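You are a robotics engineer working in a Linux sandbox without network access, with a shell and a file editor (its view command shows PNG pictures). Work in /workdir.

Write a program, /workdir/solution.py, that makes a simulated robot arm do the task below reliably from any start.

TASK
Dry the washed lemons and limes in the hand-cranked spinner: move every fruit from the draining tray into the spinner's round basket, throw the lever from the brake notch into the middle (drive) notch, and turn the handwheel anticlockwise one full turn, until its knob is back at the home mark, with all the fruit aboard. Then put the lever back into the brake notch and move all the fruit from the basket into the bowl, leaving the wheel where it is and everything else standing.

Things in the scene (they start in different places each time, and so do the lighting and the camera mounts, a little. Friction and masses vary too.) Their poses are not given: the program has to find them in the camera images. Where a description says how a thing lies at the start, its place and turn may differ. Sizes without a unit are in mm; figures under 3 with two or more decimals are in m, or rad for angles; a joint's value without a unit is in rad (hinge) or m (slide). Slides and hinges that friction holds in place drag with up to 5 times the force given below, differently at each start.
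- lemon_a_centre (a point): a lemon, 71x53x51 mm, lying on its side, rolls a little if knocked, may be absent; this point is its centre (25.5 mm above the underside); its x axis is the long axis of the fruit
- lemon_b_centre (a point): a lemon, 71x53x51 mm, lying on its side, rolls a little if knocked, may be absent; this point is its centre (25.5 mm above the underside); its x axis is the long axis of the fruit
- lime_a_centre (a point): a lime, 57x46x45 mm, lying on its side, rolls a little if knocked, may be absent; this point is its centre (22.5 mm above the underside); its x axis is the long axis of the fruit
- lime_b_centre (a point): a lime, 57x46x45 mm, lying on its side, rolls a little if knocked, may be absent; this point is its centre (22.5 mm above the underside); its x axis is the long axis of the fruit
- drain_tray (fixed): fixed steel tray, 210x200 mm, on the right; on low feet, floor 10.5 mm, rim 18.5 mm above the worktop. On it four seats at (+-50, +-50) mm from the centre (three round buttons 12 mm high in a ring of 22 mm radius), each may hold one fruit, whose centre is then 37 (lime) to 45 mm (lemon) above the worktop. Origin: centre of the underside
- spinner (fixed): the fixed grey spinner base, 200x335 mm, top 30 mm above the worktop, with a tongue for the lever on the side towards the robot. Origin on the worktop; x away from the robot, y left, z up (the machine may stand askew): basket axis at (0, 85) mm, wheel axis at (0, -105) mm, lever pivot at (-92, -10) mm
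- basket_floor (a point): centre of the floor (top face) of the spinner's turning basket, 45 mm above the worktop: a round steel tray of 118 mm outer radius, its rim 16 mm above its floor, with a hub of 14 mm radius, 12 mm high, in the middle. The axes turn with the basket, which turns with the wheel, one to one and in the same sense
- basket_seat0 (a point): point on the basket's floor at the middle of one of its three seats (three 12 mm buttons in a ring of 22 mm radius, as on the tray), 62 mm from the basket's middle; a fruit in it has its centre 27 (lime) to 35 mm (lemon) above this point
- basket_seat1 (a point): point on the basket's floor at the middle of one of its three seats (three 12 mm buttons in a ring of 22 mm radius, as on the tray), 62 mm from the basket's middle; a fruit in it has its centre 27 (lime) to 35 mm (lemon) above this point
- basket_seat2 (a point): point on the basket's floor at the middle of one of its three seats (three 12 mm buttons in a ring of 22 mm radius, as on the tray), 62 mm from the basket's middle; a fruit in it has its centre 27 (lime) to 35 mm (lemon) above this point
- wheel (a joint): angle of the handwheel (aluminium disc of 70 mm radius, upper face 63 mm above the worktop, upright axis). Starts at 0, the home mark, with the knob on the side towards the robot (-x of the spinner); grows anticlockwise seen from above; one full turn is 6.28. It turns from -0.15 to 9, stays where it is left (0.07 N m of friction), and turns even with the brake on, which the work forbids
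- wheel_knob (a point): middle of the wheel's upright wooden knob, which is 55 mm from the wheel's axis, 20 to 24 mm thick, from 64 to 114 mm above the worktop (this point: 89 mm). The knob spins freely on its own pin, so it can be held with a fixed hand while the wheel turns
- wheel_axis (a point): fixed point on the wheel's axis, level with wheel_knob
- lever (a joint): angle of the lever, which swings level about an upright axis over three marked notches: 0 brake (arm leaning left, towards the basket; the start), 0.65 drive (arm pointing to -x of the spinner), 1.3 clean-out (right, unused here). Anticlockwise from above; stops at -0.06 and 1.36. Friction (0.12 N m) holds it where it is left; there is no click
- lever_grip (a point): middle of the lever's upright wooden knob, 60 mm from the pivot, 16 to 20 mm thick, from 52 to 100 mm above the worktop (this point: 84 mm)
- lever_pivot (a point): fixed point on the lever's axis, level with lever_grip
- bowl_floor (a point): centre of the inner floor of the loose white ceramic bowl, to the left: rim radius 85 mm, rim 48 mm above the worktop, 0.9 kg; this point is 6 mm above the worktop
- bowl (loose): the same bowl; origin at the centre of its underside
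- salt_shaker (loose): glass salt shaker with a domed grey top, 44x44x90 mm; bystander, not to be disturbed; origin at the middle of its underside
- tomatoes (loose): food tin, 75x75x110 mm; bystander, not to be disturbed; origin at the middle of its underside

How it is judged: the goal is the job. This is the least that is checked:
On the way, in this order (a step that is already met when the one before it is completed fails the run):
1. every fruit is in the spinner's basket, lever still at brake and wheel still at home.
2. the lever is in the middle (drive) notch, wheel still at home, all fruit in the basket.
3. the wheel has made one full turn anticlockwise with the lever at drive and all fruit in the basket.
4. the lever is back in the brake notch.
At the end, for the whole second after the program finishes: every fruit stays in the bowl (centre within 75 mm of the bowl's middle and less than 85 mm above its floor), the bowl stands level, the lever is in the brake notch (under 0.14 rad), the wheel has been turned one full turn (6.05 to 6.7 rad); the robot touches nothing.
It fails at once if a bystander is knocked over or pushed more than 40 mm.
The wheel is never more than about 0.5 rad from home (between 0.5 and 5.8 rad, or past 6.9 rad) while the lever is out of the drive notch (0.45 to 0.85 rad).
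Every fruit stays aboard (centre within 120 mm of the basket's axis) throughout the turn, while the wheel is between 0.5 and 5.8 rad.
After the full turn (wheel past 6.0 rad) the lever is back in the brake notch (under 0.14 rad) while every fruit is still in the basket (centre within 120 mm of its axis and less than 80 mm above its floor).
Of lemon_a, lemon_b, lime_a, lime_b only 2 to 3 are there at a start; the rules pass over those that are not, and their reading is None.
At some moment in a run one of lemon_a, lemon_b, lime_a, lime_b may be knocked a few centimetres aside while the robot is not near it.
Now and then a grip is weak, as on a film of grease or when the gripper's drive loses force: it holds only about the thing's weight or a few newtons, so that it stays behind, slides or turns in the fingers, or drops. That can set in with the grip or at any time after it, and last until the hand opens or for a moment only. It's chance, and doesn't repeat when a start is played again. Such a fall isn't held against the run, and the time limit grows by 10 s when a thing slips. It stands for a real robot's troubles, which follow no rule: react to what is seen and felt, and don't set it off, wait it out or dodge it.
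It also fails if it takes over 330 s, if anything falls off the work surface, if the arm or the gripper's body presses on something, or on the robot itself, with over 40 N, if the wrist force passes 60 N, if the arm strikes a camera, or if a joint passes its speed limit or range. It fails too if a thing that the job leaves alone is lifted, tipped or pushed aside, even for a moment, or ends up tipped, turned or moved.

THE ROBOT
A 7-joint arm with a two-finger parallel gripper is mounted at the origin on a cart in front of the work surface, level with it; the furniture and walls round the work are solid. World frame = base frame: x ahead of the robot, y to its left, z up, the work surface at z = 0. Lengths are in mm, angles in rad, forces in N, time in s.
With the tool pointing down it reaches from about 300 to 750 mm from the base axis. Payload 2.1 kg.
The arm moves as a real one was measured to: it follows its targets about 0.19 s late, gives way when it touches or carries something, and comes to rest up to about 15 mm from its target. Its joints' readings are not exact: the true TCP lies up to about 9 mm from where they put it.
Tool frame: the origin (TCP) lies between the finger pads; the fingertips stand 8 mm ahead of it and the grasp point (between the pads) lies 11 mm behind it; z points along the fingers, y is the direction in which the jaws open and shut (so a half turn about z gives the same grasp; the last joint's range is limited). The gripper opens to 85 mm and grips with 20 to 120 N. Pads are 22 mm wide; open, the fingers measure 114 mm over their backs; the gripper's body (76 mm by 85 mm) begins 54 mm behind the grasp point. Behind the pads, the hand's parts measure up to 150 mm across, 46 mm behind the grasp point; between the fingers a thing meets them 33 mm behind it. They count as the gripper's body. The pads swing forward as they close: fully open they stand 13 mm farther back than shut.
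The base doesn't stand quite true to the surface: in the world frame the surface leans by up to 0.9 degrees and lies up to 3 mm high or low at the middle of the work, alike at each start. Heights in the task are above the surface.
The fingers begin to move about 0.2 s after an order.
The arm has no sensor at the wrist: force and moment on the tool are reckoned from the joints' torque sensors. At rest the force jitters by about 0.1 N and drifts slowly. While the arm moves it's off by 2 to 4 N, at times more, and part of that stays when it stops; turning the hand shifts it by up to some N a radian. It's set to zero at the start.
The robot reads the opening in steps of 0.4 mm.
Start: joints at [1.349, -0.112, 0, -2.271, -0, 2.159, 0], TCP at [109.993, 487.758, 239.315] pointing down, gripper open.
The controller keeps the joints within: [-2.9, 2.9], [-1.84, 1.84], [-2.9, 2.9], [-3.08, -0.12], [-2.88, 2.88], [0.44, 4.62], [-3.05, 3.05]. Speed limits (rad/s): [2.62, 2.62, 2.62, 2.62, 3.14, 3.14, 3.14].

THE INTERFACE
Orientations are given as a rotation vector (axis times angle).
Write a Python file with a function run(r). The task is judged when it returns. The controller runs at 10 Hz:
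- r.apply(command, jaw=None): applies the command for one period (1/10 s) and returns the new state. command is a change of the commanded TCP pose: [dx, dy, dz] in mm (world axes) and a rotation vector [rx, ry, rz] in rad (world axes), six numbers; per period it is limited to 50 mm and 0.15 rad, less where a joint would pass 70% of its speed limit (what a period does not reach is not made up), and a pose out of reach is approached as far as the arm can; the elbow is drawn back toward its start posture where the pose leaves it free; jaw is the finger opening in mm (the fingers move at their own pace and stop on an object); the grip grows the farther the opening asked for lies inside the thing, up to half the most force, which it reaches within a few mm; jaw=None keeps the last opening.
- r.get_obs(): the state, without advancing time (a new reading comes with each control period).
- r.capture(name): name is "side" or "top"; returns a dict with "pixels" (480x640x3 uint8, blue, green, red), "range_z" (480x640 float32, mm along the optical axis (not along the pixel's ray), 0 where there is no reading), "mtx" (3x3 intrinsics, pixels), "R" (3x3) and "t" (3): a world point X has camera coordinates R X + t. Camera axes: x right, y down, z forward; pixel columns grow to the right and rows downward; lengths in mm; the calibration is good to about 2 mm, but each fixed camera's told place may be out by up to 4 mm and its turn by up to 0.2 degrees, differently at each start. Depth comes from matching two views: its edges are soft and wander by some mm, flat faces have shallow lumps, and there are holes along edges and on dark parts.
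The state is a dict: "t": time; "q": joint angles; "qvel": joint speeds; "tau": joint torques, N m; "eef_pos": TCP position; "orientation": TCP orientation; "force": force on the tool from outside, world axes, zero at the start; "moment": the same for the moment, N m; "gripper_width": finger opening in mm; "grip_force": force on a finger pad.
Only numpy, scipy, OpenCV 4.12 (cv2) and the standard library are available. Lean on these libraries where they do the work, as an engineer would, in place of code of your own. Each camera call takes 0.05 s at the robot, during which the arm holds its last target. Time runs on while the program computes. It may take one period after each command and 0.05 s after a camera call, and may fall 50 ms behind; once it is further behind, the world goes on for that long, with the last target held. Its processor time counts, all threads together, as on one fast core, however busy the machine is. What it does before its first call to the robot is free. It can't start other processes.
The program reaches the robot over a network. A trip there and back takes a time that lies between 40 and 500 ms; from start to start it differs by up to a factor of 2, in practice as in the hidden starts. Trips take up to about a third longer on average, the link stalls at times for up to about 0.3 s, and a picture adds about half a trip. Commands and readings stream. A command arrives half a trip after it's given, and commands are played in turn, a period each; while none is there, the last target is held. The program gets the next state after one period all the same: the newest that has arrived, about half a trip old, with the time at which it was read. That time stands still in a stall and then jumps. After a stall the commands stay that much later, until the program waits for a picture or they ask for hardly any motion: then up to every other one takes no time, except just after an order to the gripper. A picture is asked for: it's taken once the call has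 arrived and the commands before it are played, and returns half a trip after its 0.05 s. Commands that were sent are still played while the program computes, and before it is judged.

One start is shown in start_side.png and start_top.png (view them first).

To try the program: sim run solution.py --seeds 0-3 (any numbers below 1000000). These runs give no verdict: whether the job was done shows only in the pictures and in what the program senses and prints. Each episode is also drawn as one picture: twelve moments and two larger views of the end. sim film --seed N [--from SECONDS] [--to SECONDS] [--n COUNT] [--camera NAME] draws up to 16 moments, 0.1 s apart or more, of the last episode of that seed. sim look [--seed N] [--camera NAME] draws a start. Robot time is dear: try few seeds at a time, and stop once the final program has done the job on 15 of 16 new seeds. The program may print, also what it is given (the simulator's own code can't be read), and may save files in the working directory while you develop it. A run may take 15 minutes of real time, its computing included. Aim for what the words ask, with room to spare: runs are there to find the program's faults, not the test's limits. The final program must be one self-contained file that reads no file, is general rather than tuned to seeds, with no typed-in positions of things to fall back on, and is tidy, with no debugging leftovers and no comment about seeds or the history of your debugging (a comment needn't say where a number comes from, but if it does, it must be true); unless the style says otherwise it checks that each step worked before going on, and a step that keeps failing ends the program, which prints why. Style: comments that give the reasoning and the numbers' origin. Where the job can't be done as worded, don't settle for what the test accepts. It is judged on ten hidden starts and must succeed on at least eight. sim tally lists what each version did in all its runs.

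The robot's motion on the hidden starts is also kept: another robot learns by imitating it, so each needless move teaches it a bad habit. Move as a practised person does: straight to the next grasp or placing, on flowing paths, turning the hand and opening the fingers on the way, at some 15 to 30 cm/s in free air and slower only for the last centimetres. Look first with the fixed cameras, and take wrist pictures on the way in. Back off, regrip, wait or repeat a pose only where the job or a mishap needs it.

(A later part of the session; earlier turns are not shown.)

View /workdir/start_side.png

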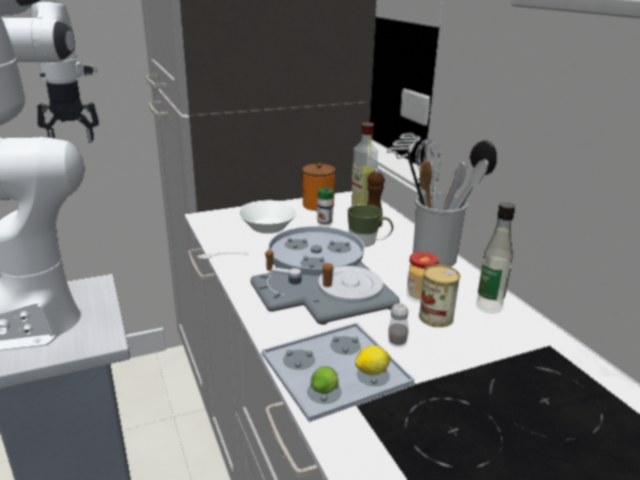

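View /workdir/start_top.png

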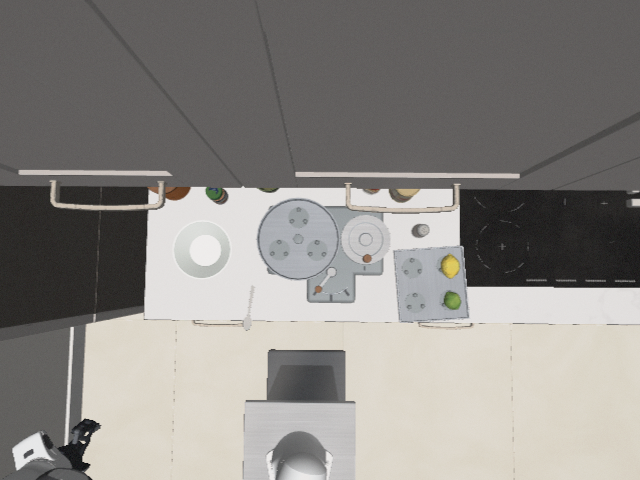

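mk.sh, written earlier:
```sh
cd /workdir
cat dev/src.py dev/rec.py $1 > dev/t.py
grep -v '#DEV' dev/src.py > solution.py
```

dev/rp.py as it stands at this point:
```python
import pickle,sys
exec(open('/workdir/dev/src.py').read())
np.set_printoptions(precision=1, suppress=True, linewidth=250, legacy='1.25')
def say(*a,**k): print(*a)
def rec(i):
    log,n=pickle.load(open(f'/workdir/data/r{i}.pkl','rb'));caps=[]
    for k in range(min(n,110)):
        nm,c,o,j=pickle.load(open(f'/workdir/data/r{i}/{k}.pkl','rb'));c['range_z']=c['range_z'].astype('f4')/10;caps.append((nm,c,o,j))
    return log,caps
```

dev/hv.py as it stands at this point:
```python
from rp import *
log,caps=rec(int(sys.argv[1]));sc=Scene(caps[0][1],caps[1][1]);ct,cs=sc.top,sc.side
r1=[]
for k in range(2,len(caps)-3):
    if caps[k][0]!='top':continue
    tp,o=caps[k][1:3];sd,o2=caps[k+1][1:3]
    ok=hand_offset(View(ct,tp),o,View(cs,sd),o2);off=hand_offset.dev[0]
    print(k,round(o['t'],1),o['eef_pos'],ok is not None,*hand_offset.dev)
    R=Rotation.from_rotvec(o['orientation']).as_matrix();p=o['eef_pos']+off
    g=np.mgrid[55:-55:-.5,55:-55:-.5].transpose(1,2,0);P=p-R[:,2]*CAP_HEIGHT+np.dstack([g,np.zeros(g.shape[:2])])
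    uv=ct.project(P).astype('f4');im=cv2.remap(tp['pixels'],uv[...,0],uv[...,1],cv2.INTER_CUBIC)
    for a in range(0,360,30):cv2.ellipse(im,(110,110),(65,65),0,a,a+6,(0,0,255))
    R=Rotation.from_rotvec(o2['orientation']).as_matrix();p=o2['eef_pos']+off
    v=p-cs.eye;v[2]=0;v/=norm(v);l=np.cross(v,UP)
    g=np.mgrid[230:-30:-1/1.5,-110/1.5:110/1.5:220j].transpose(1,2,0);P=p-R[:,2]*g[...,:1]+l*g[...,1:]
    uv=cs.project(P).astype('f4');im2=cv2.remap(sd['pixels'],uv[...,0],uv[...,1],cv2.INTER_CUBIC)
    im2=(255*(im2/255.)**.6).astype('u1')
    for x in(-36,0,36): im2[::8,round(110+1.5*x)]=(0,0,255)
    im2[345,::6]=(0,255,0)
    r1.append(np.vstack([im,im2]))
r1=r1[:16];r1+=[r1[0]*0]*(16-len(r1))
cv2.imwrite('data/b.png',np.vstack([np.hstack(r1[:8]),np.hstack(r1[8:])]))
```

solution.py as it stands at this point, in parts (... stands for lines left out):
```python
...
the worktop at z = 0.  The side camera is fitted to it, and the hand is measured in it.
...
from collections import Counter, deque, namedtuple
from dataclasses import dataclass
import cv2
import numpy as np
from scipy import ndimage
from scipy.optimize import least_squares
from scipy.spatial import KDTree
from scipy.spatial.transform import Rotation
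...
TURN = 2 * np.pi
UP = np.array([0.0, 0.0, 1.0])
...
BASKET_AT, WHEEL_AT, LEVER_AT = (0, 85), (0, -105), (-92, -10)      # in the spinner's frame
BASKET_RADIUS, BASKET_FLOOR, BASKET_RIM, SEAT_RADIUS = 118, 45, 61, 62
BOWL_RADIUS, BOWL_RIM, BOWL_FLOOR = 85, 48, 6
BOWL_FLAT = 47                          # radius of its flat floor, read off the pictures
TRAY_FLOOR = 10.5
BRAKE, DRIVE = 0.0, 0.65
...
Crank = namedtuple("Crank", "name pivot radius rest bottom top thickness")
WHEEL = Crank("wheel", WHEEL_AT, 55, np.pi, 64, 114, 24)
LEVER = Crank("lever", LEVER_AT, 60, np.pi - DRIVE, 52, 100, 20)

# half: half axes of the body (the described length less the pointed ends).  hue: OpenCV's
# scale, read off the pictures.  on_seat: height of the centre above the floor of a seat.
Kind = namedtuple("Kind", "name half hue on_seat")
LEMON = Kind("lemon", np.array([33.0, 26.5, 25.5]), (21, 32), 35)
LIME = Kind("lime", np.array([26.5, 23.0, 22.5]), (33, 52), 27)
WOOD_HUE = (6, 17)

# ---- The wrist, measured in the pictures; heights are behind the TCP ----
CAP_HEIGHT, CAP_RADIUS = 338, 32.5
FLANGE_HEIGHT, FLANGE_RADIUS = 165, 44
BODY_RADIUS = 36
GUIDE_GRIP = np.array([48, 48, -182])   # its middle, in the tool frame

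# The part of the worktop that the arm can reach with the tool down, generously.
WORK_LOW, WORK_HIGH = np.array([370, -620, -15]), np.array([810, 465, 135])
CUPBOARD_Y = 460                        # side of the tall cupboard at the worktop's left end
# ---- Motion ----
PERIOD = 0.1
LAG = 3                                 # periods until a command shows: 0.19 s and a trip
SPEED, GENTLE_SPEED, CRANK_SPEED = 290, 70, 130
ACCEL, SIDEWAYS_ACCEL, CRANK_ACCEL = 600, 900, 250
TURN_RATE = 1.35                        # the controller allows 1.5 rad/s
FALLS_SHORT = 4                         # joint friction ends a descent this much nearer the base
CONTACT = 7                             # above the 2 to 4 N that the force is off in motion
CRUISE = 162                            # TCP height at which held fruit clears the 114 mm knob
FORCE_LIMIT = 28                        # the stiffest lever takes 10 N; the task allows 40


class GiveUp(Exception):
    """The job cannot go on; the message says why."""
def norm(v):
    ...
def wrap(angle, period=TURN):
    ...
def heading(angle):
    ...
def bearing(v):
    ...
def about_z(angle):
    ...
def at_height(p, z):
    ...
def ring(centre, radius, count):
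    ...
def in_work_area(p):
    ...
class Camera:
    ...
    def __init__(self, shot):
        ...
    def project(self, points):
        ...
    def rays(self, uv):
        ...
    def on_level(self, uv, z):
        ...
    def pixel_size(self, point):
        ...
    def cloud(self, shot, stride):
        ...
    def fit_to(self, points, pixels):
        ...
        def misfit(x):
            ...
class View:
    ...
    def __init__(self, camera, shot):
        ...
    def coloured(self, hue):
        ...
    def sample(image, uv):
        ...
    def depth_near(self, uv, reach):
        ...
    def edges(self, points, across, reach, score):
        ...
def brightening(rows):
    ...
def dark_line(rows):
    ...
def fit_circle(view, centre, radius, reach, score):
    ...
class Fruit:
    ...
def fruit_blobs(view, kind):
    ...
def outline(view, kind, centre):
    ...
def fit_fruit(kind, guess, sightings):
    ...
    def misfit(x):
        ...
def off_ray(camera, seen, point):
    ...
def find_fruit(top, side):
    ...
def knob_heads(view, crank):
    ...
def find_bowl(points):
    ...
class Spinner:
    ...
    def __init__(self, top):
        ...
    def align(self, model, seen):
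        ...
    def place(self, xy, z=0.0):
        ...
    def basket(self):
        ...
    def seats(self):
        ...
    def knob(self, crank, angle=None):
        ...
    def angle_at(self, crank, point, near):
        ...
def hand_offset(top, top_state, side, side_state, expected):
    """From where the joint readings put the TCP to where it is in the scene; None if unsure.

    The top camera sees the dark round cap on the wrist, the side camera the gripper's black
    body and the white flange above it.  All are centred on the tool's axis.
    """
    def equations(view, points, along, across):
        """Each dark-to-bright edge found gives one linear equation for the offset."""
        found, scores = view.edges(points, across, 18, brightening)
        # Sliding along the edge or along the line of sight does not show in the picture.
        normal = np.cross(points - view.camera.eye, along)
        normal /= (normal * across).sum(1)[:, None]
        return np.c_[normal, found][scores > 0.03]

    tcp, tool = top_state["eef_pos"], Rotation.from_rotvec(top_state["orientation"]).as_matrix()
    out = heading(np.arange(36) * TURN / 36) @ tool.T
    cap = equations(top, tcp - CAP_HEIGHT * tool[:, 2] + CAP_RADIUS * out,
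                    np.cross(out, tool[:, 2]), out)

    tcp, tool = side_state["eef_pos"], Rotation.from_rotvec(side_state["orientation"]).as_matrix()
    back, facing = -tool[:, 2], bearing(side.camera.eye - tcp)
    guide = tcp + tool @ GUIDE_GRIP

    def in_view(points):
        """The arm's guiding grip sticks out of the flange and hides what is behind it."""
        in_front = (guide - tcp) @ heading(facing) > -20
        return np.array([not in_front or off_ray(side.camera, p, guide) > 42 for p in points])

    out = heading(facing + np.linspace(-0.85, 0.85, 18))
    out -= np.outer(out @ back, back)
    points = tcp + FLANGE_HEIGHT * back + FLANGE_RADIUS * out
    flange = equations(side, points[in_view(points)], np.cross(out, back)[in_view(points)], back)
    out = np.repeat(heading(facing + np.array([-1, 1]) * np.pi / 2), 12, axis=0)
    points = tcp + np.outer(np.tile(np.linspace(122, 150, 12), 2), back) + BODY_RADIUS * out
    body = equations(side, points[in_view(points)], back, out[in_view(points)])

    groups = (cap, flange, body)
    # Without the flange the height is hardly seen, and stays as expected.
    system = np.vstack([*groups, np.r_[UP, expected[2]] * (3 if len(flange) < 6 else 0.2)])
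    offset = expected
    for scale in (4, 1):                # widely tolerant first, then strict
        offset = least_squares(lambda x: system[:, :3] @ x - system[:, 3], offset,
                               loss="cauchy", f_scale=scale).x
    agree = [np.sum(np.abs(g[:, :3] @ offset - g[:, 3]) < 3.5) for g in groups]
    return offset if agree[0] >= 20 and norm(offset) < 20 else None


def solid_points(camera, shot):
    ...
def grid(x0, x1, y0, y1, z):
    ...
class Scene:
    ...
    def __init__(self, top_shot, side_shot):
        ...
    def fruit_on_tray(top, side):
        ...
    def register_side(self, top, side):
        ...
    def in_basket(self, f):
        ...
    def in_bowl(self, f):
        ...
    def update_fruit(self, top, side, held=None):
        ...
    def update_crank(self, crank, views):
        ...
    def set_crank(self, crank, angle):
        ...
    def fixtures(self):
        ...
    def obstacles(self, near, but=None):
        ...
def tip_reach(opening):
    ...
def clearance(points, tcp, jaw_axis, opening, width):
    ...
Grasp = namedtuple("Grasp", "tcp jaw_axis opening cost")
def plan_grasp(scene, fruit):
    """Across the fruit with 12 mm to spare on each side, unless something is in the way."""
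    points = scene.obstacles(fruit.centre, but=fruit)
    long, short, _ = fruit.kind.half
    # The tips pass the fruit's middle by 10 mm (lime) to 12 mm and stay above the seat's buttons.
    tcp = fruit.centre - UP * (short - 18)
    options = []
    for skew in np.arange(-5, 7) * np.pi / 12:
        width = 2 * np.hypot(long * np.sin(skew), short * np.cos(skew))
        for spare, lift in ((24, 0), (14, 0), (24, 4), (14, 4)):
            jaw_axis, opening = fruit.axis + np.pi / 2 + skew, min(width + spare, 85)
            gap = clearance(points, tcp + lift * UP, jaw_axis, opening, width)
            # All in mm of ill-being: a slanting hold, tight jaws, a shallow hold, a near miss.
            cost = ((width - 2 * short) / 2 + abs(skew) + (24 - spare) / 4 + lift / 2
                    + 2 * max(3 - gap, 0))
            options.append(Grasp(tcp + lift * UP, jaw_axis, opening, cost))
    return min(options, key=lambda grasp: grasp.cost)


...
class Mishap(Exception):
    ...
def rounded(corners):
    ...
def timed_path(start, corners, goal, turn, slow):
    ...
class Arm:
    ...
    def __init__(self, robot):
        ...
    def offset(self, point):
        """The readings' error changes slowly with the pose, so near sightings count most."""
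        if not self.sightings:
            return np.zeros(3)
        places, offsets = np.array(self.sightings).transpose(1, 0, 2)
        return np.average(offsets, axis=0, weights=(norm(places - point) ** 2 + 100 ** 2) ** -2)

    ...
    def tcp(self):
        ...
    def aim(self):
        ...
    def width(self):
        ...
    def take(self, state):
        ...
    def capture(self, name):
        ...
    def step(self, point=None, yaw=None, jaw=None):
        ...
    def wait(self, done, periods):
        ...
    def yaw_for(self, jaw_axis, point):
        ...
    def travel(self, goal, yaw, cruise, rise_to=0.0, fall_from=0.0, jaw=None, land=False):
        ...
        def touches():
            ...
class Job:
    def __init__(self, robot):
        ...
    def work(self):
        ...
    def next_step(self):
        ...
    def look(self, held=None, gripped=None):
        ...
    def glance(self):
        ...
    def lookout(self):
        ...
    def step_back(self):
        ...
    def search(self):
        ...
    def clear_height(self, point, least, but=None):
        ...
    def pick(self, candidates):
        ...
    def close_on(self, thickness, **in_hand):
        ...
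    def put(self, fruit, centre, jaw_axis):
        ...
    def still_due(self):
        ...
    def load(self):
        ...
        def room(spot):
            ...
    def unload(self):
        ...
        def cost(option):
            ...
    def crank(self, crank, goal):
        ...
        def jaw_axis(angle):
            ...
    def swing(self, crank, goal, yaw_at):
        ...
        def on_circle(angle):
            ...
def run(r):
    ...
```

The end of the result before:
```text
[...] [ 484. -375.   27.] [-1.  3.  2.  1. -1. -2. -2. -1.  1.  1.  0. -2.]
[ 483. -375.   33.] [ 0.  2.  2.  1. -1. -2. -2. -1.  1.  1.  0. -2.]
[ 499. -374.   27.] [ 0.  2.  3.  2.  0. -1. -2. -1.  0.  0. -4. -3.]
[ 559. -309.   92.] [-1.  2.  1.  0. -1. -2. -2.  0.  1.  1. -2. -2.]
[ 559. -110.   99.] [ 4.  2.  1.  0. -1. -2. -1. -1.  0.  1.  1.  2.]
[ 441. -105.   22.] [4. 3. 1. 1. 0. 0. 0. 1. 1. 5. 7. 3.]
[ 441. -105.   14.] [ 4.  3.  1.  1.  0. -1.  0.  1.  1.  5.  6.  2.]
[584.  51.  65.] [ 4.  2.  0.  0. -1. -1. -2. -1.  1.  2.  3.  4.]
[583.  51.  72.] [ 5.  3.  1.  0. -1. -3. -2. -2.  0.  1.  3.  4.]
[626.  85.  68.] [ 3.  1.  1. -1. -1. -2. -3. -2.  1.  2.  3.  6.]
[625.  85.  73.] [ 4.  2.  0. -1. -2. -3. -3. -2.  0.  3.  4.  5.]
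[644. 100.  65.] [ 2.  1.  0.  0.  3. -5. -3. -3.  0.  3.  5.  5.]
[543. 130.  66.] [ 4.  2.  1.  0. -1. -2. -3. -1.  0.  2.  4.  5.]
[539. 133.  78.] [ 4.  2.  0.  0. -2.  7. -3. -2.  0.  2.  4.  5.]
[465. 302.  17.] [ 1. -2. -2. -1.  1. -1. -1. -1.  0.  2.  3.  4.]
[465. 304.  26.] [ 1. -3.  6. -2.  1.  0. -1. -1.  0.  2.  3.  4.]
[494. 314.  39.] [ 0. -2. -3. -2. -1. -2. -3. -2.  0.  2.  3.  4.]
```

```bash
cd /workdir; python3 - <<'E'
s=open('dev/src.py').read()
def rep(a,b):
    global s
    assert s.count(a)>=1,a
    s=s.replace(a,b)
rep("(21, 32), 35)","(21, 32), 33)")
rep("FLANGE_HEIGHT, FLANGE_RADIUS = 165, 44","FLANGE_HEIGHT, FLANGE_RADIUS = 162, 32")
rep("np.linspace(-0.85, 0.85, 18)","np.linspace(-0.8, 0.8, 18)")
open('dev/src.py','w').write(s)
E
cat > dev/t7.py <<'E'
from rp import *
# global fit of the cap's shape
D=[]
for i in range(4):
  log,caps=rec(i);sc=Scene(caps[0][1],caps[1][1])
  for k in range(2,len(caps)-3):
    if caps[k][0]!='top':continue
    tp,o=caps[k][1:3];sd,o2=caps[k+1][1:3]
    T,S=View(sc.top,tp),View(sc.side,sd)
    off=hand_offset(T,o,S,o2,np.array([0,0,-5.]))
    if off is None:continue
    print(i,k,o['eef_pos'],off,hand_offset.dev[1:])
    R=Rotation.from_rotvec(o['orientation']).as_matrix();p=o['eef_pos']+off
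    th=np.arange(36)*TURN/36;out=np.c_[np.cos(th),np.sin(th),0*th]
    L=R@about_z(-o['q'][6])
    pts=p-338*R[:,2]+32.5*out@L.T;f,s=T.edges(pts,out@L.T,9,brightening)
    rays=pts+f[:,None]*(out@L.T)-sc.top.eye;rays=rays[s>.04]
    R2=Rotation.from_rotvec(o2['orientation']).as_matrix();p2=o2['eef_pos']+off;back=-R2[:,2];lat=heading(bearing(sc.side.eye-p2)+np.pi/2)
    b=[]
    for sg in(-1,1):
        f,s=S.edges(p2+np.outer(np.linspace(125,150,12),back)+36*sg*lat,sg*lat,9,brightening);b.append((np.median(f),np.std(f),np.median(s)))
    both=all(x[1]<1 and x[2]>.03 for x in b)
    if both:print('      body',np.array(b).ravel())
    D.append(dict(i=i,eye=sc.top.eye,rays=rays,p=o['eef_pos'],L=L,lat=lat,body=(off@lat+(b[1][0]-b[0][0])/2) if both else None))
def res(x,pr=False):
    cx,cy,h0,h1,ra,rb,a,b=x[:8];t=x[8:16].reshape(4,2);e=x[16:].reshape(-1,2);out=[]
    for d,ee in zip(D,e):
        az=bearing(d['p']);off=np.r_[t[d['i']]+ee,-5.3]+a*heading(az)+b*heading(az+np.pi/2)
        O=(d['eye']-d['p']-off)@d['L'];V=d['rays']@d['L']
        n=np.array([h1,0,1.]);s=(-h0-O@n)/(V@n);P=O+s[:,None]*V
        r=(np.hypot((P[:,0]-cx)/ra,(P[:,1]-cy)/rb)-1)*32;out.append(r)
        rb_=0 if d['body'] is None else off@d['lat']-d['body']
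        out.append([4*rb_,*(ee*2)])
        if pr:print(d['i'],d['p'].round(),off,ee,round(rb_,1),np.percentile(abs(r),[50,80]))
    return np.concatenate(out+[[(h0-338)/6]])
f=least_squares(res,np.r_[0,0,338,0,32,32,0,0,np.zeros(8+2*len(D))],loss='cauchy',f_scale=1.5)
res(f.x,True);print(np.round(f.x[:8],2).tolist(),f.x[8:16])
E
python3 dev/t7.py
```

```text
0 2 [ 559.7 -310.7   92.3] [-0.8  1.  -4.7] ([33, 18, 24], [36, 18, 24], array([ 0.2, -0. , -0.1]))
      body [ 0.   0.   0.3 -2.   0.8  0.3]
0 5 [ 460.5 -413.5   40.8] [-2.9  2.1 -3.7] ([36, 18, 24], [36, 18, 24], array([ 0.1, -0.1,  0.5]))
      body [ 1.   0.5  0.2 -1.   0.5  0.2]
0 7 [614.9 -34.1  81.3] [-0.1 -0.6 -5.3] ([33, 6, 12], [36, 6, 12], array([ 0.4, -0.5,  1.7]))
0 10 [ 346.8 -313.2  188.1] [-0.6 -0.6 -2.7] ([35, 14, 13], [36, 14, 13], array([ 1.1, -0. , -0.7]))
0 12 [ 346.9 -313.1  188.1] [-0.2  0.1 -3. ] ([35, 14, 13], [36, 14, 13], array([ 1.1, -0. , -0.8]))
0 15 [ 565.5 -317.3   39.8] [-0.8  0.1 -4. ] ([36, 9, 12], [36, 9, 12], array([ 0.5, -0.1, -3.3]))
1 2 [ 536.  -306.    94.6] [-4.8  6.  -5. ] ([36, 0, 7], [36, 0, 7], array([-0.5,  0. ,  1.1]))
1 4 [ 535.8 -305.7   35.9] [-5.2  4.8 -5. ] ([36, 0, 6], [36, 0, 6], array([-0.1,  0. ,  2.2]))
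1 6 [562.3  29.7  75.3] [-4.5  1.6 -4. ] ([36, 12, 0], [36, 12, 12], array([0.4, 0. , 4.3]))
1 9 [ 538.6 -405.8   35.6] [-5.8  7.6 -2.8] ([31, 18, 24], [34, 18, 24], array([-1.2, -0.1, -0.8]))
      body [ 0.   0.7  0.2 -1.   0.6  0.2]
1 14 [ 440.7 -405.4   33.1] [-4.9  8.5 -1.8] ([36, 17, 24], [36, 18, 24], array([-0.6, -0.2, -0.2]))
      body [ 0.   0.4  0.3 -2.   0.5  0.3]
1 16 [545.8 131.   80.1] [-6.7  2.1 -4.1] ([25, 18, 24], [36, 18, 24], array([ 0.3, -0. ,  0.5]))
      body [ 1.   0.6  0.1 -1.   0.8  0.1]
1 18 [462.2   0.6  87.5] [-5.6  2.9 -3.2] ([31, 9, 12], [36, 9, 12], array([0.2, 0.1, 0.9]))
1 20 [ 565.2 -114.3  100.7] [-6.2  4.  -3.9] ([30, 18, 22], [36, 18, 22], array([ 0.3, -0.1, -0.2]))
      body [ 1.   0.5  0.3 -2.   0.3  0.3]
1 22 [456.8 -36.9  86.9] [-5.5  3.  -2.8] ([29, 18, 16], [36, 18, 20], array([ 0.3,  0. , -0.1]))
1 25 [564.7  26.8  71.4] [-4.7  2.2 -4.6] ([35, 10, 1], [36, 10, 12], array([ 0.2, -0. ,  4. ]))
1 27 [552.6 314.7  35.4] [-3.4  0.5 -6.6] ([31, 9, 0], [32, 9, 12], array([ 0. , -0. ,  4.3]))
1 30 [549.6 128.   67.8] [-6.9  2.5 -4.2] ([26, 18, 24], [36, 18, 24], array([ 0.4, -0. ,  0.3]))
      body [ 1.   0.4  0.1 -0.5  0.7  0.1]
1 32 [499.7 313.4  42.7] [-5.3  1.  -5.4] ([32, 18, 23], [33, 18, 24], array([-0.9,  0.1,  0.5]))
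      body [ 2.   0.7  0.1 -1.   0.8  0.1]
1 35 [652.2  96.5  69.1] [-7.7  3.9 -5.9] ([22, 18, 24], [36, 18, 24], array([ 1.1, -0.1, -0.4]))
      body [0.  0.7 0.1 0.  0.4 0.1]
1 37 [525.  362.3  45.9] [-4.1  1.6 -5.4] ([30, 5, 12], [30, 5, 12], array([-0.1, -0.5, -0.7]))
1 39 [352.5 252.4 191.5] [-3.6  2.  -4.7] ([29, 7, 13], [36, 7, 13], array([ 0.7,  0.1, -0.2]))
      body [ 0.5  0.5  0.1 -1.   0.5  0.1]
2 2 [ 486.5 -372.8   29.9] [-4.3 -3.9 -2.3] ([33, 18, 24], [34, 18, 24], array([0.1, 0. , 0.3]))
      body [0.  0.5 0.2 0.  0.4 0.2]
2 4 [ 487.3 -373.2   23.6] [-4.  -3.8 -2.5] ([35, 18, 24], [36, 18, 24], array([ 0.1, -0. ,  0.4]))
2 6 [ 443.1 -167.2   20. ] [-5.5 -3.8 -3.2] ([28, 18, 14], [36, 18, 24], array([ 0.6, -0. ,  0.8]))
2 8 [ 442.3 -167.5   12.2] [-5.2 -4.  -2.7] ([31, 18, 12], [36, 18, 24], array([ 1. , -0.1,  4.3]))
2 10 [587.2  54.3  77. ] [-3.4 -2.6 -6.9] ([26, 18, 23], [36, 18, 23], array([ 1. , -0.1,  0.9]))
      body [ 2.   0.4  0.1 -1.   0.8  0.1]
2 12 [587.6  53.1  70.7] [-3. -2. -7.] ([28, 18, 23], [36, 18, 23], array([ 1.1, -0.1,  0.8]))
      body [ 2.   0.3  0.1 -1.   0.8  0.1]
2 14 [518.8 322.6  32.5] [-2.  -1.7 -9.7] ([29, 18, 10], [30, 18, 20], array([-0. ,  0. ,  2.5]))
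      body [ 4.   0.6  0.1 -0.5  0.5  0.1]
2 16 [518.9 321.2  20.6] [-2.  -1.6 -9.4] ([32, 18, 12], [32, 18, 21], array([-0.2,  0. ,  2.4]))
3 2 [ 499.9 -373.8   29.9] [-2.1 -0.6 -2.7] ([33, 18, 19], [35, 18, 24], array([0.1, 0. , 0.4]))
3 4 [ 500.6 -374.2   23.7] [-2.1 -1.3 -2.1] ([29, 18, 21], [33, 18, 24], array([ 0.3,  0. , -0.1]))
3 6 [ 442.8 -105.2   20.2] [-1.9  0.6 -2.8] ([23, 18, 24], [36, 18, 24], array([ 1.2, -0.1, -1.1]))
      body [-1.   0.3  0.3 -1.   0.   0.2]
3 8 [ 442.2 -105.4   12.1] [-1.9  0.8 -2.8] ([24, 18, 24], [36, 18, 24], array([ 1.4, -0. , -1. ]))
      body [-1.   0.4  0.3 -1.   0.   0.2]
3 10 [626.2  84.1  76.5] [-0.5  1.5 -5.3] ([25, 18, 24], [36, 18, 24], array([ 0.6, -0.1, -0. ]))
3 12 [626.7  83.1  71. ] [ 0.1  2.  -5.6] ([26, 18, 24], [36, 18, 24], array([ 0.6, -0.1, -0.2]))
      body [0.  0.6 0.1 0.  0.5 0.1]
3 14 [465.1 301.5  29.9] [ 0.1  3.1 -5.8] ([27, 18, 24], [32, 18, 24], array([ 0.5, -0.2,  0.6]))
      body [1.  0.6 0.1 0.  0.8 0.1]
3 16 [465.3 300.3  20.2] [-0.2  2.6 -5.4] ([30, 18, 24], [35, 18, 24], array([ 0.6, -0. ,  0.8]))
      body [1.  0.6 0.1 0.  0.8 0.1]
0 [ 560. -311.   92.] [ 0.3  5.3 -5.3] [0.2 0.6] -0.2 [0.4 0.7]
0 [ 460. -413.   41.] [ 0.1  6.2 -5.3] [-0.8  1.1] 1.8 [0.3 0.6]
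0 [615. -34.  81.] [-1.5  2.8 -5.3] [-0.1 -0.6] 0 [0.3 0.5]
0 [ 347. -313.  188.] [ 1.3  4.4 -5.3] [ 0.3 -0.7] 0 [0.4 0.6]
0 [ 347. -313.  188.] [ 1.8  4.9 -5.3] [ 0.9 -0.2] 0 [0.5 1. ]
0 [ 566. -317.   40.] [-0.4  4.9 -5.3] [-0.5  0.2] 0 [0.4 0.8]
1 [ 536. -306.   95.] [-4.3 10.8 -5.3] [0.4 4.2] 0 [0.4 0.7]
1 [ 536. -306.   36.] [-4.8  9.7 -5.3] [-0.1  3.1] 0 [0.3 0.7]
1 [562.  30.  75.] [-6.5  4.7 -5.3] [-0.1 -0.1] 0 [0.4 0.7]
1 [ 539. -406.   36.] [-4.3 11.2 -5.3] [-0.2  4.5] -0.1 [0.4 1.2]
1 [ 441. -405.   33.] [-3.2 11.6 -5.3] [0.6 4.7] 1.2 [0.3 0.6]
1 [546. 131.  80.] [-6.6  3.7 -5.3] [ 0.  -0.4] 0.5 [0.4 0.8]
1 [462.   1.  87.] [-5.9  5.5 -5.3] [0.3 0.5] 0 [0.3 0.7]
1 [ 565. -114.  101.] [-5.9  7.  -5.3] [-0.2  1.3] 0.6 [0.4 0.9]
1 [457. -37.  87.] [-5.7  6.3 -5.3] [0.3 1. ] 0 [0.5 0.8]
1 [565.  27.  71.] [-6.5  4.9 -5.3] [-0.2  0. ] 0 [0.4 0.6]
1 [553. 315.  35.] [-7.  -0.3 -5.3] [-0.1 -3.2] 0 [0.5 0.9]
1 [550. 128.  68.] [-6.9  4.  -5.3] [-0.2 -0.1] 0.2 [0.4 0.9]
1 [500. 313.  43.] [-6.9  0.3 -5.3] [-0.  -2.4] 0.1 [0.6 0.9]
1 [652.  97.  69.] [-7.4  4.4 -5.3] [-0.9 -0. ] 0.1 [0.5 1.1]
1 [525. 362.  46.] [-6.8  1.1 -5.3] [ 0.  -1.4] 0 [0.4 0.7]
1 [352. 252. 191.] [-4.5  2.  -5.3] [ 2.4 -0.4] -0.1 [0.4 0.8]
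2 [ 487. -373.   30.] [-2.1  0.3 -5.3] [-0.  -0.5] 0.1 [0.5 0.7]
2 [ 487. -373.   24.] [-1.7  0.5 -5.3] [ 0.4 -0.3] 0 [0.4 0.8]
2 [ 443. -167.   20.] [-3.5  0.3 -5.3] [-0.3  0.1] 0 [0.5 0.8]
2 [ 442. -167.   12.] [-3.6  0.  -5.3] [-0.4 -0.1] 0 [0.4 0.7]
2 [587.  54.  77.] [-4.1 -0.9 -5.3] [0.3 0.4] 0.2 [0.4 0.7]
2 [588.  53.  71.] [-4.  -0.7 -5.3] [0.4 0.7] 0.1 [0.3 0.6]
2 [519. 323.  32.] [-4.9 -3.5 -5.3] [-0.1 -0.2] -0.1 [0.4 0.9]
2 [519. 321.  21.] [-5.  -3.2 -5.3] [-0.2  0.1] 0 [0.5 0.7]
3 [ 500. -374.   30.] [ 0.3  3.3 -5.3] [-0.3 -1.4] 0 [0.5 0.8]
3 [ 501. -374.   24.] [ 0.4  3.4 -5.3] [-0.1 -1.3] 0 [0.4 0.8]
3 [ 443. -105.   20.] [-1.3  3.4 -5.3] [-0.3 -0.3] -0.2 [0.4 1.1]
3 [ 442. -105.   12.] [-1.3  3.3 -5.3] [-0.4 -0.4] -0.2 [0.6 1.1]
3 [626.  84.  76.] [-0.4  2.7 -5.3] [1.4 0.3] 0 [0.4 0.8]
3 [627.  83.  71.] [-0.3  2.9 -5.3] [1.5 0.6] -0.7 [0.5 1.1]
3 [465. 301.  30.] [-1.7  1.9 -5.3] [0.4 1.3] -1.0 [0.4 0.9]
3 [465. 300.  20.] [-2.1  1.9 -5.3] [0.  1.4] -1.3 [0.5 0.8]
[2.37, 3.4, 343.43, -0.27, 34.21, 33.16, -3.69, 2.25] [ 2.2  1.  -2.6  2.8 -0.5 -3.3  2.1  0.6]
```

```bash
cd /workdir; python3 - <<'E'
s=open('dev/src.py').read()
def rep(a,b):
    global s
    assert s.count(a)>=1,a
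    s=s.replace(a,b)
rep("CAP_HEIGHT, CAP_RADIUS = 338, 32.5\n","""# The cap's rim is a sloping ellipse, given in the tool frame as it is with joint 7 at zero.
CAP_MIDDLE = np.array([2.4, 3.0, -343.0])
CAP_HALF_AXES = np.array([[34.2, 0, 9.2], [0, 33.2, 0]])
""")
a=s.index("    tcp, tool = top_state["); b=s.index("    tcp, tool = side_state[")
s=s[:a]+'''    wrist = Rotation.from_rotvec(top_state["orientation"]).as_matrix() @ about_z(-top_state["q"][6])
    circle = ring(0, 1, 36)
    points = top_state["eef_pos"] + (CAP_MIDDLE + circle[:, :2] @ CAP_HALF_AXES) @ wrist.T
    along = np.roll(points, 1, axis=0) - np.roll(points, -1, axis=0)
    cap = equations(top, points, along, circle @ wrist.T)

'''+s[b:]
rep("(short - 18)","(short - 17)")
rep("by 10 mm (lime) to 12 mm","by 11 mm (lime) to 13 mm")
rep("            return np.zeros(3)\n        places","            return -DROOP * UP\n        places")
rep("CONTACT = 7","DROOP = 5                               # touching down, the TCP is this much lower than it reads\nCONTACT = 7")
open('dev/src.py','w').write(s)
E
sed -i 's/CAP_HEIGHT/342/; s/View(cs,sd),o2)/View(cs,sd),o2,-5*UP)/' dev/hv.py; for i in 1 2 3; do python3 dev/hv.py $i; done
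rm -rf data/r0* ; touch data/r0.pkl; sh dev/mk.sh; sim run dev/t.py --seeds 4-6; for i in 4 5 6; do echo == $i; grep -v -e ' sw ' -e grasp -e travel data/r$i.txt | sed 's/dict_values//; s/array//g'; done
```

```text
2 5.3 [ 536.  -306.    94.6] True [-2.8 11.8 -5. ] [30, 0, 7] [36, 0, 7] [-1.   0.   0.3]
4 7.2 [ 535.8 -305.7   35.9] True [-4. 11. -5.] [30, 0, 6] [36, 0, 6] [-1.   0.   0.6]
6 10.7 [562.3  29.7  75.3] True [-7.3  5.1 -4.2] [35, 12, 12] [36, 12, 12] [-0.7  0.   0.5]
9 15.5 [ 538.6 -405.8   35.6] False [-4.7 10.1 -4.4] [19, 18, 24] [34, 18, 24] [-3.   0.  -0.4]
11 19.5 [644.9  98.   79. ] True [-7.8  3.7 -4.9] [34, 18, 24] [36, 18, 24] [-0.4 -0.   0.5]
14 24.6 [ 440.7 -405.4   33.1] True [-4.  11.9 -4.1] [31, 17, 24] [36, 18, 24] [-1.3  0.  -0.3]
16 29.1 [545.8 131.   80.1] True [-6.7  3.1 -4.4] [33, 18, 24] [36, 18, 24] [-0.  -0.   0.5]
18 32.2 [462.2   0.6  87.5] True [-5.7  5.7 -4.1] [33, 9, 12] [36, 9, 12] [-0.7  0.2  0. ]
20 36.6 [ 565.2 -114.3  100.7] True [-5.9  7.3 -5.2] [31, 18, 22] [36, 18, 22] [-0.6  0.  -1.2]
22 43.6 [456.8 -36.9  86.9] True [-5.2  6.4 -4.1] [31, 18, 20] [36, 18, 20] [-0.5  0.  -0.8]
25 48.8 [564.7  26.8  71.4] True [-6.9  5.6 -4.8] [36, 10, 12] [36, 10, 12] [-0.7  0.1  0.7]
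27 52.0 [552.6 314.7  35.4] True [-7.3  0.4 -5.6] [31, 9, 12] [31, 9, 12] [-0.5 -0.1  0.5]
30 56.0 [549.6 128.   67.8] True [-6.9  3.7 -4.6] [36, 18, 24] [36, 18, 24] [-0.4  0.   0.3]
32 59.0 [499.7 313.4  42.7] True [-6.9 -0.  -4.8] [33, 18, 24] [33, 18, 24] [-0.8  0.   0.5]
35 63.4 [652.2  96.5  69.1] True [-7.7  4.2 -6. ] [33, 18, 24] [36, 18, 24] [-0.7 -0.  -0.3]
37 68.2 [525.  362.3  45.9] True [-6.   0.2 -5.1] [31, 5, 12] [31, 5, 12] [-0.8 -0.3  0.7]
39 70.9 [352.5 252.4 191.5] True [-4.2  1.3 -4.5] [36, 7, 13] [36, 7, 13] [0.1 0.  0.2]
2 6.0 [ 486.5 -372.8   29.9] True [-2.4  0.2 -5.1] [31, 18, 24] [34, 18, 24] [0.  0.  0.5]
4 8.5 [ 487.3 -373.2   23.6] True [-2.2  0.2 -5.3] [34, 18, 24] [36, 18, 24] [-0.  -0.   0.9]
6 12.1 [ 443.1 -167.2   20. ] True [-4.1  0.1 -5.3] [32, 18, 14] [36, 18, 24] [ 0.1 -0.   1. ]
8 14.7 [ 442.3 -167.5   12.2] True [-3.9 -0.2 -4.8] [34, 18, 12] [36, 18, 24] [ 0.2 -0.   4.4]
10 18.4 [587.2  54.3  77. ] True [-3.5 -0.9 -7.4] [30, 18, 23] [36, 18, 23] [ 0.2 -0.   1.2]
12 20.6 [587.6  53.1  70.7] True [-3.7 -0.6 -7.3] [30, 18, 23] [36, 18, 23] [ 0.2 -0.   0.9]
14 24.4 [518.8 322.6  32.5] True [-4.4 -3.  -9. ] [31, 18, 20] [32, 18, 20] [-0.7  0.   1.9]
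16 27.9 [518.9 321.2  20.6] True [-4.4 -2.7 -8.7] [30, 18, 20] [31, 18, 21] [-0.5 -0.   2.3]
2 5.9 [ 499.9 -373.8   29.9] True [-0.4  3.2 -5.2] [32, 18, 19] [35, 18, 24] [ 0.  -0.   0.3]
4 8.6 [ 500.6 -374.2   23.7] True [-0.2  3.2 -5.2] [32, 18, 21] [34, 18, 24] [-0.3  0.   0.1]
6 12.7 [ 442.8 -105.2   20.2] True [-1.5  3.  -4. ] [24, 18, 24] [36, 18, 24] [ 0.6 -0.  -0.9]
8 15.4 [ 442.2 -105.4   12.1] True [-1.6  2.8 -3.8] [24, 18, 24] [36, 18, 24] [ 1.  -0.  -0.9]
10 19.3 [626.2  84.1  76.5] True [-0.5  2.5 -5.7] [26, 18, 24] [36, 18, 24] [ 0.9 -0.   0.4]
12 21.9 [626.7  83.1  71. ] True [-0.2  2.6 -5.7] [26, 18, 24] [36, 18, 24] [ 0.6 -0.1  0.2]
14 25.6 [465.1 301.5  29.9] True [-1.2  1.1 -4.9] [31, 18, 24] [35, 18, 24] [ 0.  -0.1  0.7]
16 28.2 [465.3 300.3  20.2] True [-1.2  1.  -4.7] [31, 18, 24] [34, 18, 24] [ 0.1 -0.1  0.7]
seed 4: ran (52.47 s, 0.13 s of it while the program computed)
  peaks (forces smoothed over 0.04 s; joint_speed as a share of its limit): {'wrist_N': 7.61, 'joint_speed': 0.5}
  printed:
    done
    record 4 end 50.7
seed 5: ran (50.84 s, 0.14 s of it while the program computed)
  peaks (forces smoothed over 0.04 s; joint_speed as a share of its limit): {'wrist_N': 7.89, 'joint_speed': 0.47}
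  printed:
    done
    record 5 end 49.1
seed 6: ran (56.37 s, 0.15 s of it while the program computed)
  peaks (forces smoothed over 0.04 s; joint_speed as a share of its limit): {'wrist_N': 15.92, 'joint_speed': 0.69}
  printed:
    done
    record 6 end 54.6
seed 4 drawn, picture: /workdir/pics/film_22_4.png
seed 5 drawn, picture: /workdir/pics/film_22_5.png
seed 6 drawn, picture: /workdir/pics/film_22_6.png
3 run
== 4
0.3 load the basket ([0.0, 0.0]) [('lemon', ([ 534., -405.,   44.]), True), ('lime', ([ 426., -315.,   37.]), True)]
   look miss [-0.2  2.8 -3. ] v 3
   hand [ 425.6 -311.7   94.7] True [-5.1  8.1 -3.3] [35, 16, 17] [36, 18, 20] [-0.6 -0.1  0.5]
   look miss [-1.2  1.2  0.7] v 9
   hand [ 429.7 -321.4   34.6] True [-5.3  8.6 -3.3] [33, 15, 17] [36, 18, 19] [-0.4  0.   1. ]
   held [-1.4  1.6  0.7] 42.408 60.2084684651345
   put True [-2.9  2.7  5.9] 41.291999999999994 [1.9 4.5 7. ]
   look miss [ 0.2 -0.9 -2.9] v 43
10.8 load the basket ([0.07976634651964165, 0.02304535821096776]) [('lemon', ([ 534., -405.,   44.]), True), ('lime', ([585.,  43.,  75.]), False)]
   look miss [-1.9  2.5 -0.8] v 1
   hand [ 537.5 -410.5   36.7] True [-4.4  8.4 -5.5] [27, 13, 15] [35, 18, 15] [-0.9 -0.2  0.1]
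   held [-1.2  2.5 -2.6] 50.964 43.093606531620026
   put True [-5.5  2.2  1.6] 47.616 [3.5 3.4 1.2]
   look miss [-5.2  1.8  0.3] v 7
   hand [686.1  78.8  73.1] False [-2.5  2.4 -3.9] [11, 4, 10] [18, 4, 12] [ 3.3 -0.3  0.7]
19.2 lever to drive ([0.08674390875463889, 0.011056840692878378]) [('lime', ([588.,  42.,  71.]), True), ('lemon', ([686.,  85.,  81.]), False)]
   at knob [0.2 2.3 5.6] [1.8 5.1 1.2]
   look miss [ 1.5  3.7 -0. ] v 10
   hand [482.9  51.7  88.6] True [-6.8  5.  -3.7] [28, 0, 10] [36, 0, 10] [-0.5  0.   2.1]
   closed [ 0.1  0.6 -0. ] [1.7 4.2 4.3] 17.483999999999998
23.8 turn the wheel ([0.08603540535809273, 0.6358448565584065]) [('lemon', ([692.,  94.,  76.]), True), ('lime', ([587.,  42.,  72.]), True)]
   at knob [-2.7 -2.   3.2] [3.3 5.  0.6]
   look miss [-1.7  0.2 -0.6] v 7
   hand [541.6 -97.7 102.1] True [-5.7  5.4 -4.3] [32, 16, 12] [36, 16, 16] [-0.3 -0.1  2.2]
   closed [-1.  -0.5 -0.8] [-0.3  5.   3.2] 21.204
30.1 lever to brake ([6.274419438951149, 0.6703395170519433]) [('lemon', ([689.,  71.,  76.]), True), ('lime', ([573.,  57.,  72.]), True)]
   at knob [0.8 3.1 5.4] [2.1 4.  2. ]
   look miss [ 0.8  1.8 -0.3] v 2
   hand [465.7  18.6  88.5] True [-6.4  5.1 -2.6] [26, 14, 12] [36, 15, 12] [-0.2  0.   0.5]
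   closed [0.9 1.5 0.6] [-1.2  4.9  1.1] 17.483999999999998
34.4 fill the bowl ([6.344548928596909, 0.014975955877150948]) [('lemon', ([692.,  92.,  77.]), True), ('lime', ([586.,  43.,  72.]), True)]
   look miss [ 0.9  2.7 -0.4] v 6
   hand [593.1  40.5  69.1] True [-6.6  5.2 -3.7] [34, 8, 8] [36, 8, 8] [-0.4  0.1  2. ]
   held [ 0.8  2.7 -0.5] 42.035999999999994 60.30596998461988
   put True [-4.9 -2.1  3.5] 42.035999999999994 [ 1.7  3.1 -0.4]
   look miss [-3.3 -1.4 -0.5] v 8
   hand [575.2 319.8  36. ] True [-5.6  2.8 -5. ] [30, 6, 2] [31, 7, 2] [-0.4  0.2  1.4]
41.0 fill the bowl ([6.327717601470858, 0.026250328951088253]) [('lemon', ([692.,  90.,  77.]), True), ('lime', ([572., 326.,  40.]), False)]
   look miss [ 0.8 -0.  -0.5] v 6
   hand [698.7  85.3  70.7] False [-5.9  5.4 -7. ] [14, 18, 24] [15, 18, 24] [-0.3 -0.   0.4]
   held [ 0.8 -0.  -0.5] 50.22 62.063737381249666
   put True [-1.6 -0.1  5.3] 50.22 [ 0.6  0.8 -0.3]
   look miss [-1.  -0.4 -1.4] v 2
   hand [553.6 369.6  38.1] True [-5.4  2.9 -5.7] [28, 18, 21] [28, 18, 22] [-0.2  0.   1. ]
48.3 check the result ([6.333653892986745, 0.025630265982549805]) [('lime', ([563., 313.,  37.]), True), ('lemon', ([549., 373.,  44.]), False)]
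   look miss [ 5.2 -0.8 -1.6] v 1
   hand [356.3 244.8 192.5] True [-5.1  4.3 -3.2] [34, 18, 24] [36, 18, 24] [ 0.3 -0.   0.6]
>> done
== 5
0.5 load the basket ([0.0, 0.0]) [('lemon', ([ 523., -427.,   43.]), True), ('lime', ([ 420., -329.,   38.]), True)]
   look miss [-0.3  1.4 -4.3] v 2
   hand [ 420.  -327.4   94.6] True [-2.3  5.8 -6.1] [36, 9, 12] [36, 9, 12] [-0.3  0.   0.6]
   look miss [-1.1  3.3  0.3] v 6
   hand [ 421.4 -331.3   38.3] True [-3.2  5.8 -6.5] [35, 8, 11] [36, 9, 12] [-0.4 -0.2  0.3]
   held [-1.6  3.3  0. ] 43.524 33.909583588829264
   put True [-4.8  2.7  5.8] 42.408 [ 3.4 -0.8 -0.2]
   look miss [-3.5  2.6  1.5] v 14
   hand [600.2  23.1  76.9] True [-5.   1.5 -3.2] [36, 9, 12] [36, 9, 12] [-0.4 -0.2  0.8]
10.3 load the basket ([0.006441923738764288, 0.010764266959744528]) [('lemon', ([ 523., -427.,   43.]), True), ('lime', ([601.,  26.,  75.]), False)]
   look miss [-1.8  1.9 -0.6] v 4
   hand [ 524.3 -431.2   39. ] True [-2.8  5.1 -6.3] [26, 10, 12] [32, 14, 12] [-0.4 -0.3 -0.8]
   held [-1.8  1.3 -0.7] 48.36 32.99796734150732
   put True [-4.3  3.3  3. ] 47.616 [ 3.3 -3.3  1.1]
   look miss [-4.2  3.3  0.6] v 9
   hand [695.   82.1  74.7] False [-2.7 -0.4 -3.3] [14, 0, 12] [18, 1, 12] [ 1.6 -3.9  0.1]
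18.6 lever to drive ([-0.003526975569705826, 0.007150710306765173]) [('lime', ([600.,  27.,  73.]), True), ('lemon', ([694.,  80.,  81.]), False)]
   at knob [0.5 1.9 5.3] [ 3.3 -3.4  1.1]
   look miss [ 0.4  2.  -0.5] v 0
   hand [497.6  20.8  87.9] True [-4.4  2.  -3.4] [36, 5, 12] [36, 5, 12] [-0.4  0.1  0.3]
   closed [ 0.7  2.1 -0.3] [ 4.6 -4.7  3.7] 17.483999999999998
23.1 turn the wheel ([-0.0051210205734282255, 0.6329636462377026]) [('lemon', ([693.,  82.,  77.]), True), ('lime', ([601.,  28.,  72.]), True)]
   at knob [-2.8 -0.9  2.8] [ 3.8 -1.1  1.2]
   look miss [-2.3 -0.4 -0.7] v 3
   hand [ 579.7 -112.7  102. ] True [-3.7  3.  -6.3] [32, 18, 15] [36, 18, 19] [ 0.  -0.1 -0.4]
   closed [-1.5  0.1 -2.4] [-0.8 -1.9  5. ] 21.204
29.5 lever to brake ([6.296644099053788, 0.6332124689487881]) [('lemon', ([691.,  68.,  81.]), True), ('lime', ([591.,  36.,  72.]), True)]
   at knob [1.  2.4 5.4] [ 3.  -1.2 -0.1]
   look miss [ 0.9  1.  -0.3] v 5
   hand [485.7 -15.5  88.4] True [-3.9  2.8 -4.6] [32, 17, 17] [36, 17, 17] [-0.3 -0.1  0.6]
   closed [ 1.1  1.4 -0.8] [-3.9 -0.9 10.6] 17.856
33.5 fill the bowl ([6.3501497717831015, 0.017286993176277576]) [('lemon', ([692.,  86.,  76.]), True), ('lime', ([604.,  26.,  72.]), True)]
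   look miss [ 0.8  2.  -0.5] v 1
   hand [609.9  26.3  69.2] True [-4.5  1.8 -5.4] [35, 12, 12] [36, 12, 12] [-0.2 -0.1  0.3]
   held [ 0.9  2.  -1.3] 43.151999999999994 19.165516380162444
   put True [-4.6 -1.8  4.3] 42.035999999999994 [ 3.3 -2.6  0.9]
   look miss [-3.  -1.3 -0.3] v 4
   hand [549.2 298.3  36.3] True [-4.5 -1.4 -4.8] [34, 10, 12] [35, 10, 12] [-0.4  0.   1.2]
39.9 fill the bowl ([6.347476245726888, 0.04276236188658844]) [('lemon', ([692.,  85.,  77.]), True), ('lime', ([548., 302.,  40.]), False)]
   look miss [-0.8  0.8 -1.5] v 5
   hand [696.   84.3  70.2] False [-1.8 -0.5 -4.5] [14, 0, 12] [18, 0, 12] [2.1 0.  0.3]
   held [ 0.3  1.  -0.6] 47.98799999999999 61.20377712722984
   put True [-3.4  0.7  5.5] 47.244 [ 2.8 -3.1  1.3]
   look miss [-2.6  0.1 -2.3] v 3
   hand [517.7 344.   37. ] True [-3.3 -1.4 -4.9] [26, 3, 12] [28, 3, 12] [-0.5 -2.   0.6]
46.7 check the result ([6.347793398164107, 0.04276649432439239]) [('lime', ([544., 291.,  38.]), True), ('lemon', ([516., 343.,  44.]), False)]
   look miss [ 6.6 -1.  -3. ] v 0
   hand [355.6 248.6 191.6] True [-2.1  0.4 -5.2] [33, 6, 14] [36, 6, 14] [ 0.3 -0.1  0.2]
>> done
== 6
0.4 load the basket ([0.0, 0.0]) [('lemon', ([ 551., -316.,   43.]), True), ('lime', ([ 549., -414.,   38.]), True)]
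   look miss [ 0.8  1.3 -6.6] v 4
   hand [ 551.6 -314.4   93.7] True [-2.   3.1 -6.8] [34, 18, 22] [34, 18, 24] [-0.3 -0.  -0.1]
   look miss [ 1.1  2.4 -1.5] v 7
   hand [ 553.9 -316.5   38.6] True [-3.1  3.  -6.7] [36, 18, 24] [36, 18, 24] [-0.  -0.1 -0. ]
   held [ 0.4  2.3 -1.4] 49.848 62.0699653448537
   put True [-0.7  3.6  2.8] 49.104 [-5.4  0.5 -0.4]
   look miss [0.1 3.1 0.9] v 2
   hand [547.6  11.8  77.7] True [-4.6  1.2 -5.3] [33, 18, 24] [36, 18, 24] [-0.   0.1  0.5]
10.5 load the basket ([-0.005685761036860804, 0.012443669719812256]) [('lime', ([ 549., -415.,   38.]), True), ('lemon', ([545.,  12.,  81.]), False)]
   look miss [1.4 1.1 0.2] v 15
   hand [ 553.2 -416.4   38.7] True [-3.3  3.9 -7.1] [33, 18, 23] [33, 18, 23] [-0.8 -0.4  0.2]
   held [ 0.9  1.8 -0.1] 42.035999999999994 60.30296704382636
   put True [-4.3  1.8  5.7] 42.035999999999994 [-2.8  0.9  2.4]
   look miss [-3.3  0.6  1.1] v 20
   hand [642.1  59.9  75.4] True [-4.3  0.8 -4.1] [35, 18, 24] [36, 18, 24] [ 0.  0. -0.]
19.3 lever to drive ([-0.009540317652800834, 0.02656362903068077]) [('lemon', ([545.,  13.,  76.]), True), ('lime', ([641.,  61.,  75.]), False)]
   at knob [0.1 0.6 4.6] [-3.  -0.7  1.6]
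   look miss [ 0.3  1.  -0.5] v 4
   hand [440.4   9.7  89.8] True [-4.6  1.3 -5.3] [31, 18, 24] [36, 18, 24] [0.3 0.  0.5]
   closed [ 0.2  1.  -0.5] [-6.7  2.7  4.5] 18.599999999999998
24.2 turn the wheel ([-0.010566379097331602, 0.6218669818912734]) [('lemon', ([545.,  13.,  76.]), True), ('lime', ([644.,  61.,  73.]), True)]
   at knob [-2.   4.5  3.7] [ 0.9 -2.4  0.6]
   look miss [-0.   4.2  1.8] v 7
   hand [ 519.4 -120.6  106.4] True [-3.4  2.9 -5.9] [29, 16, 16] [36, 16, 16] [ 0.2 -0.1 -1. ]
   closed [0.4 5.1 1.6] [-3.3 -3.4  3.3] 20.832
33.0 lever to brake ([6.254742879081486, 0.6689493091987981]) [('lemon', ([534.,  23.,  76.]), True), ('lime', ([642.,  46.,  73.]), True)]
   at knob [1.9 3.8 2.3] [ 0.7 -3.6  0.7]
   look miss [1.5 2.  1.9] v 1
   hand [428.6 -25.1  92.3] True [-4.5  1.7 -4.4] [30, 15, 14] [36, 15, 14] [ 0.1 -0.  -0.5]
   closed [1.4 2.1 2.4] [-3.6 -4.4  5.6] 18.599999999999998
37.8 fill the bowl ([6.331908748075935, 0.024385288403474537]) [('lemon', ([548.,  12.,  76.]), True), ('lime', ([644.,  65.,  73.]), True)]
   look miss [2.  0.4 1.8] v 5
   hand [554.7  10.6  73.4] True [-4.9  1.5 -4.7] [32, 5, 12] [36, 6, 12] [ 0.1  0.2 -0.1]
   held [1.8 0.5 2. ] 50.592 61.08014131844584
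   put True [-3.8  3.9  5.4] 50.592 [-1.6 -4.3 -1.4]
   look miss [-1.7  4.   2. ] v 7
   hand [610.9 290.4  41.8] True [-5.2 -1.6 -4.9] [35, 5, 11] [35, 5, 11] [-0.3 -0.3 -1.3]
45.0 fill the bowl ([6.3339781356510825, 0.03462218659069949]) [('lime', ([644.,  65.,  73.]), True), ('lemon', ([608., 288.,  42.]), False)]
   look miss [1.7 5.  2.1] v 3
   hand [650.2  68.9  73.8] True [-3.5  2.2 -7.5] [35, 2, 11] [36, 2, 11] [0.1 0.  2. ]
   held [2.1 5.5 0.9] 42.408 60.52274747053161
   put False [ 6.9  1.8 20.7] 42.408 [ 0.7 -4.3  9.9]
   look miss [ 6.5  6.6 21.6] v 12
   hand [619.8 295.5  63. ] True [-4.4 -2.5 -5.1] [30, 5, 11] [33, 5, 11] [-0.3 -0.2 -0.4]
52.0 check the result ([6.333471162816658, 0.03370132511807222]) [('lemon', ([581., 308.,  33.]), True), ('lime', ([608., 288.,  42.]), False)]
   look miss [6.3 3.9 0.7] v 2
   hand [355.8 253.4 195.9] True [-4.9 -0.5 -4.9] [36, 2, 10] [36, 2, 14] [ 0.2  0.2 -2.7]
>> done
```

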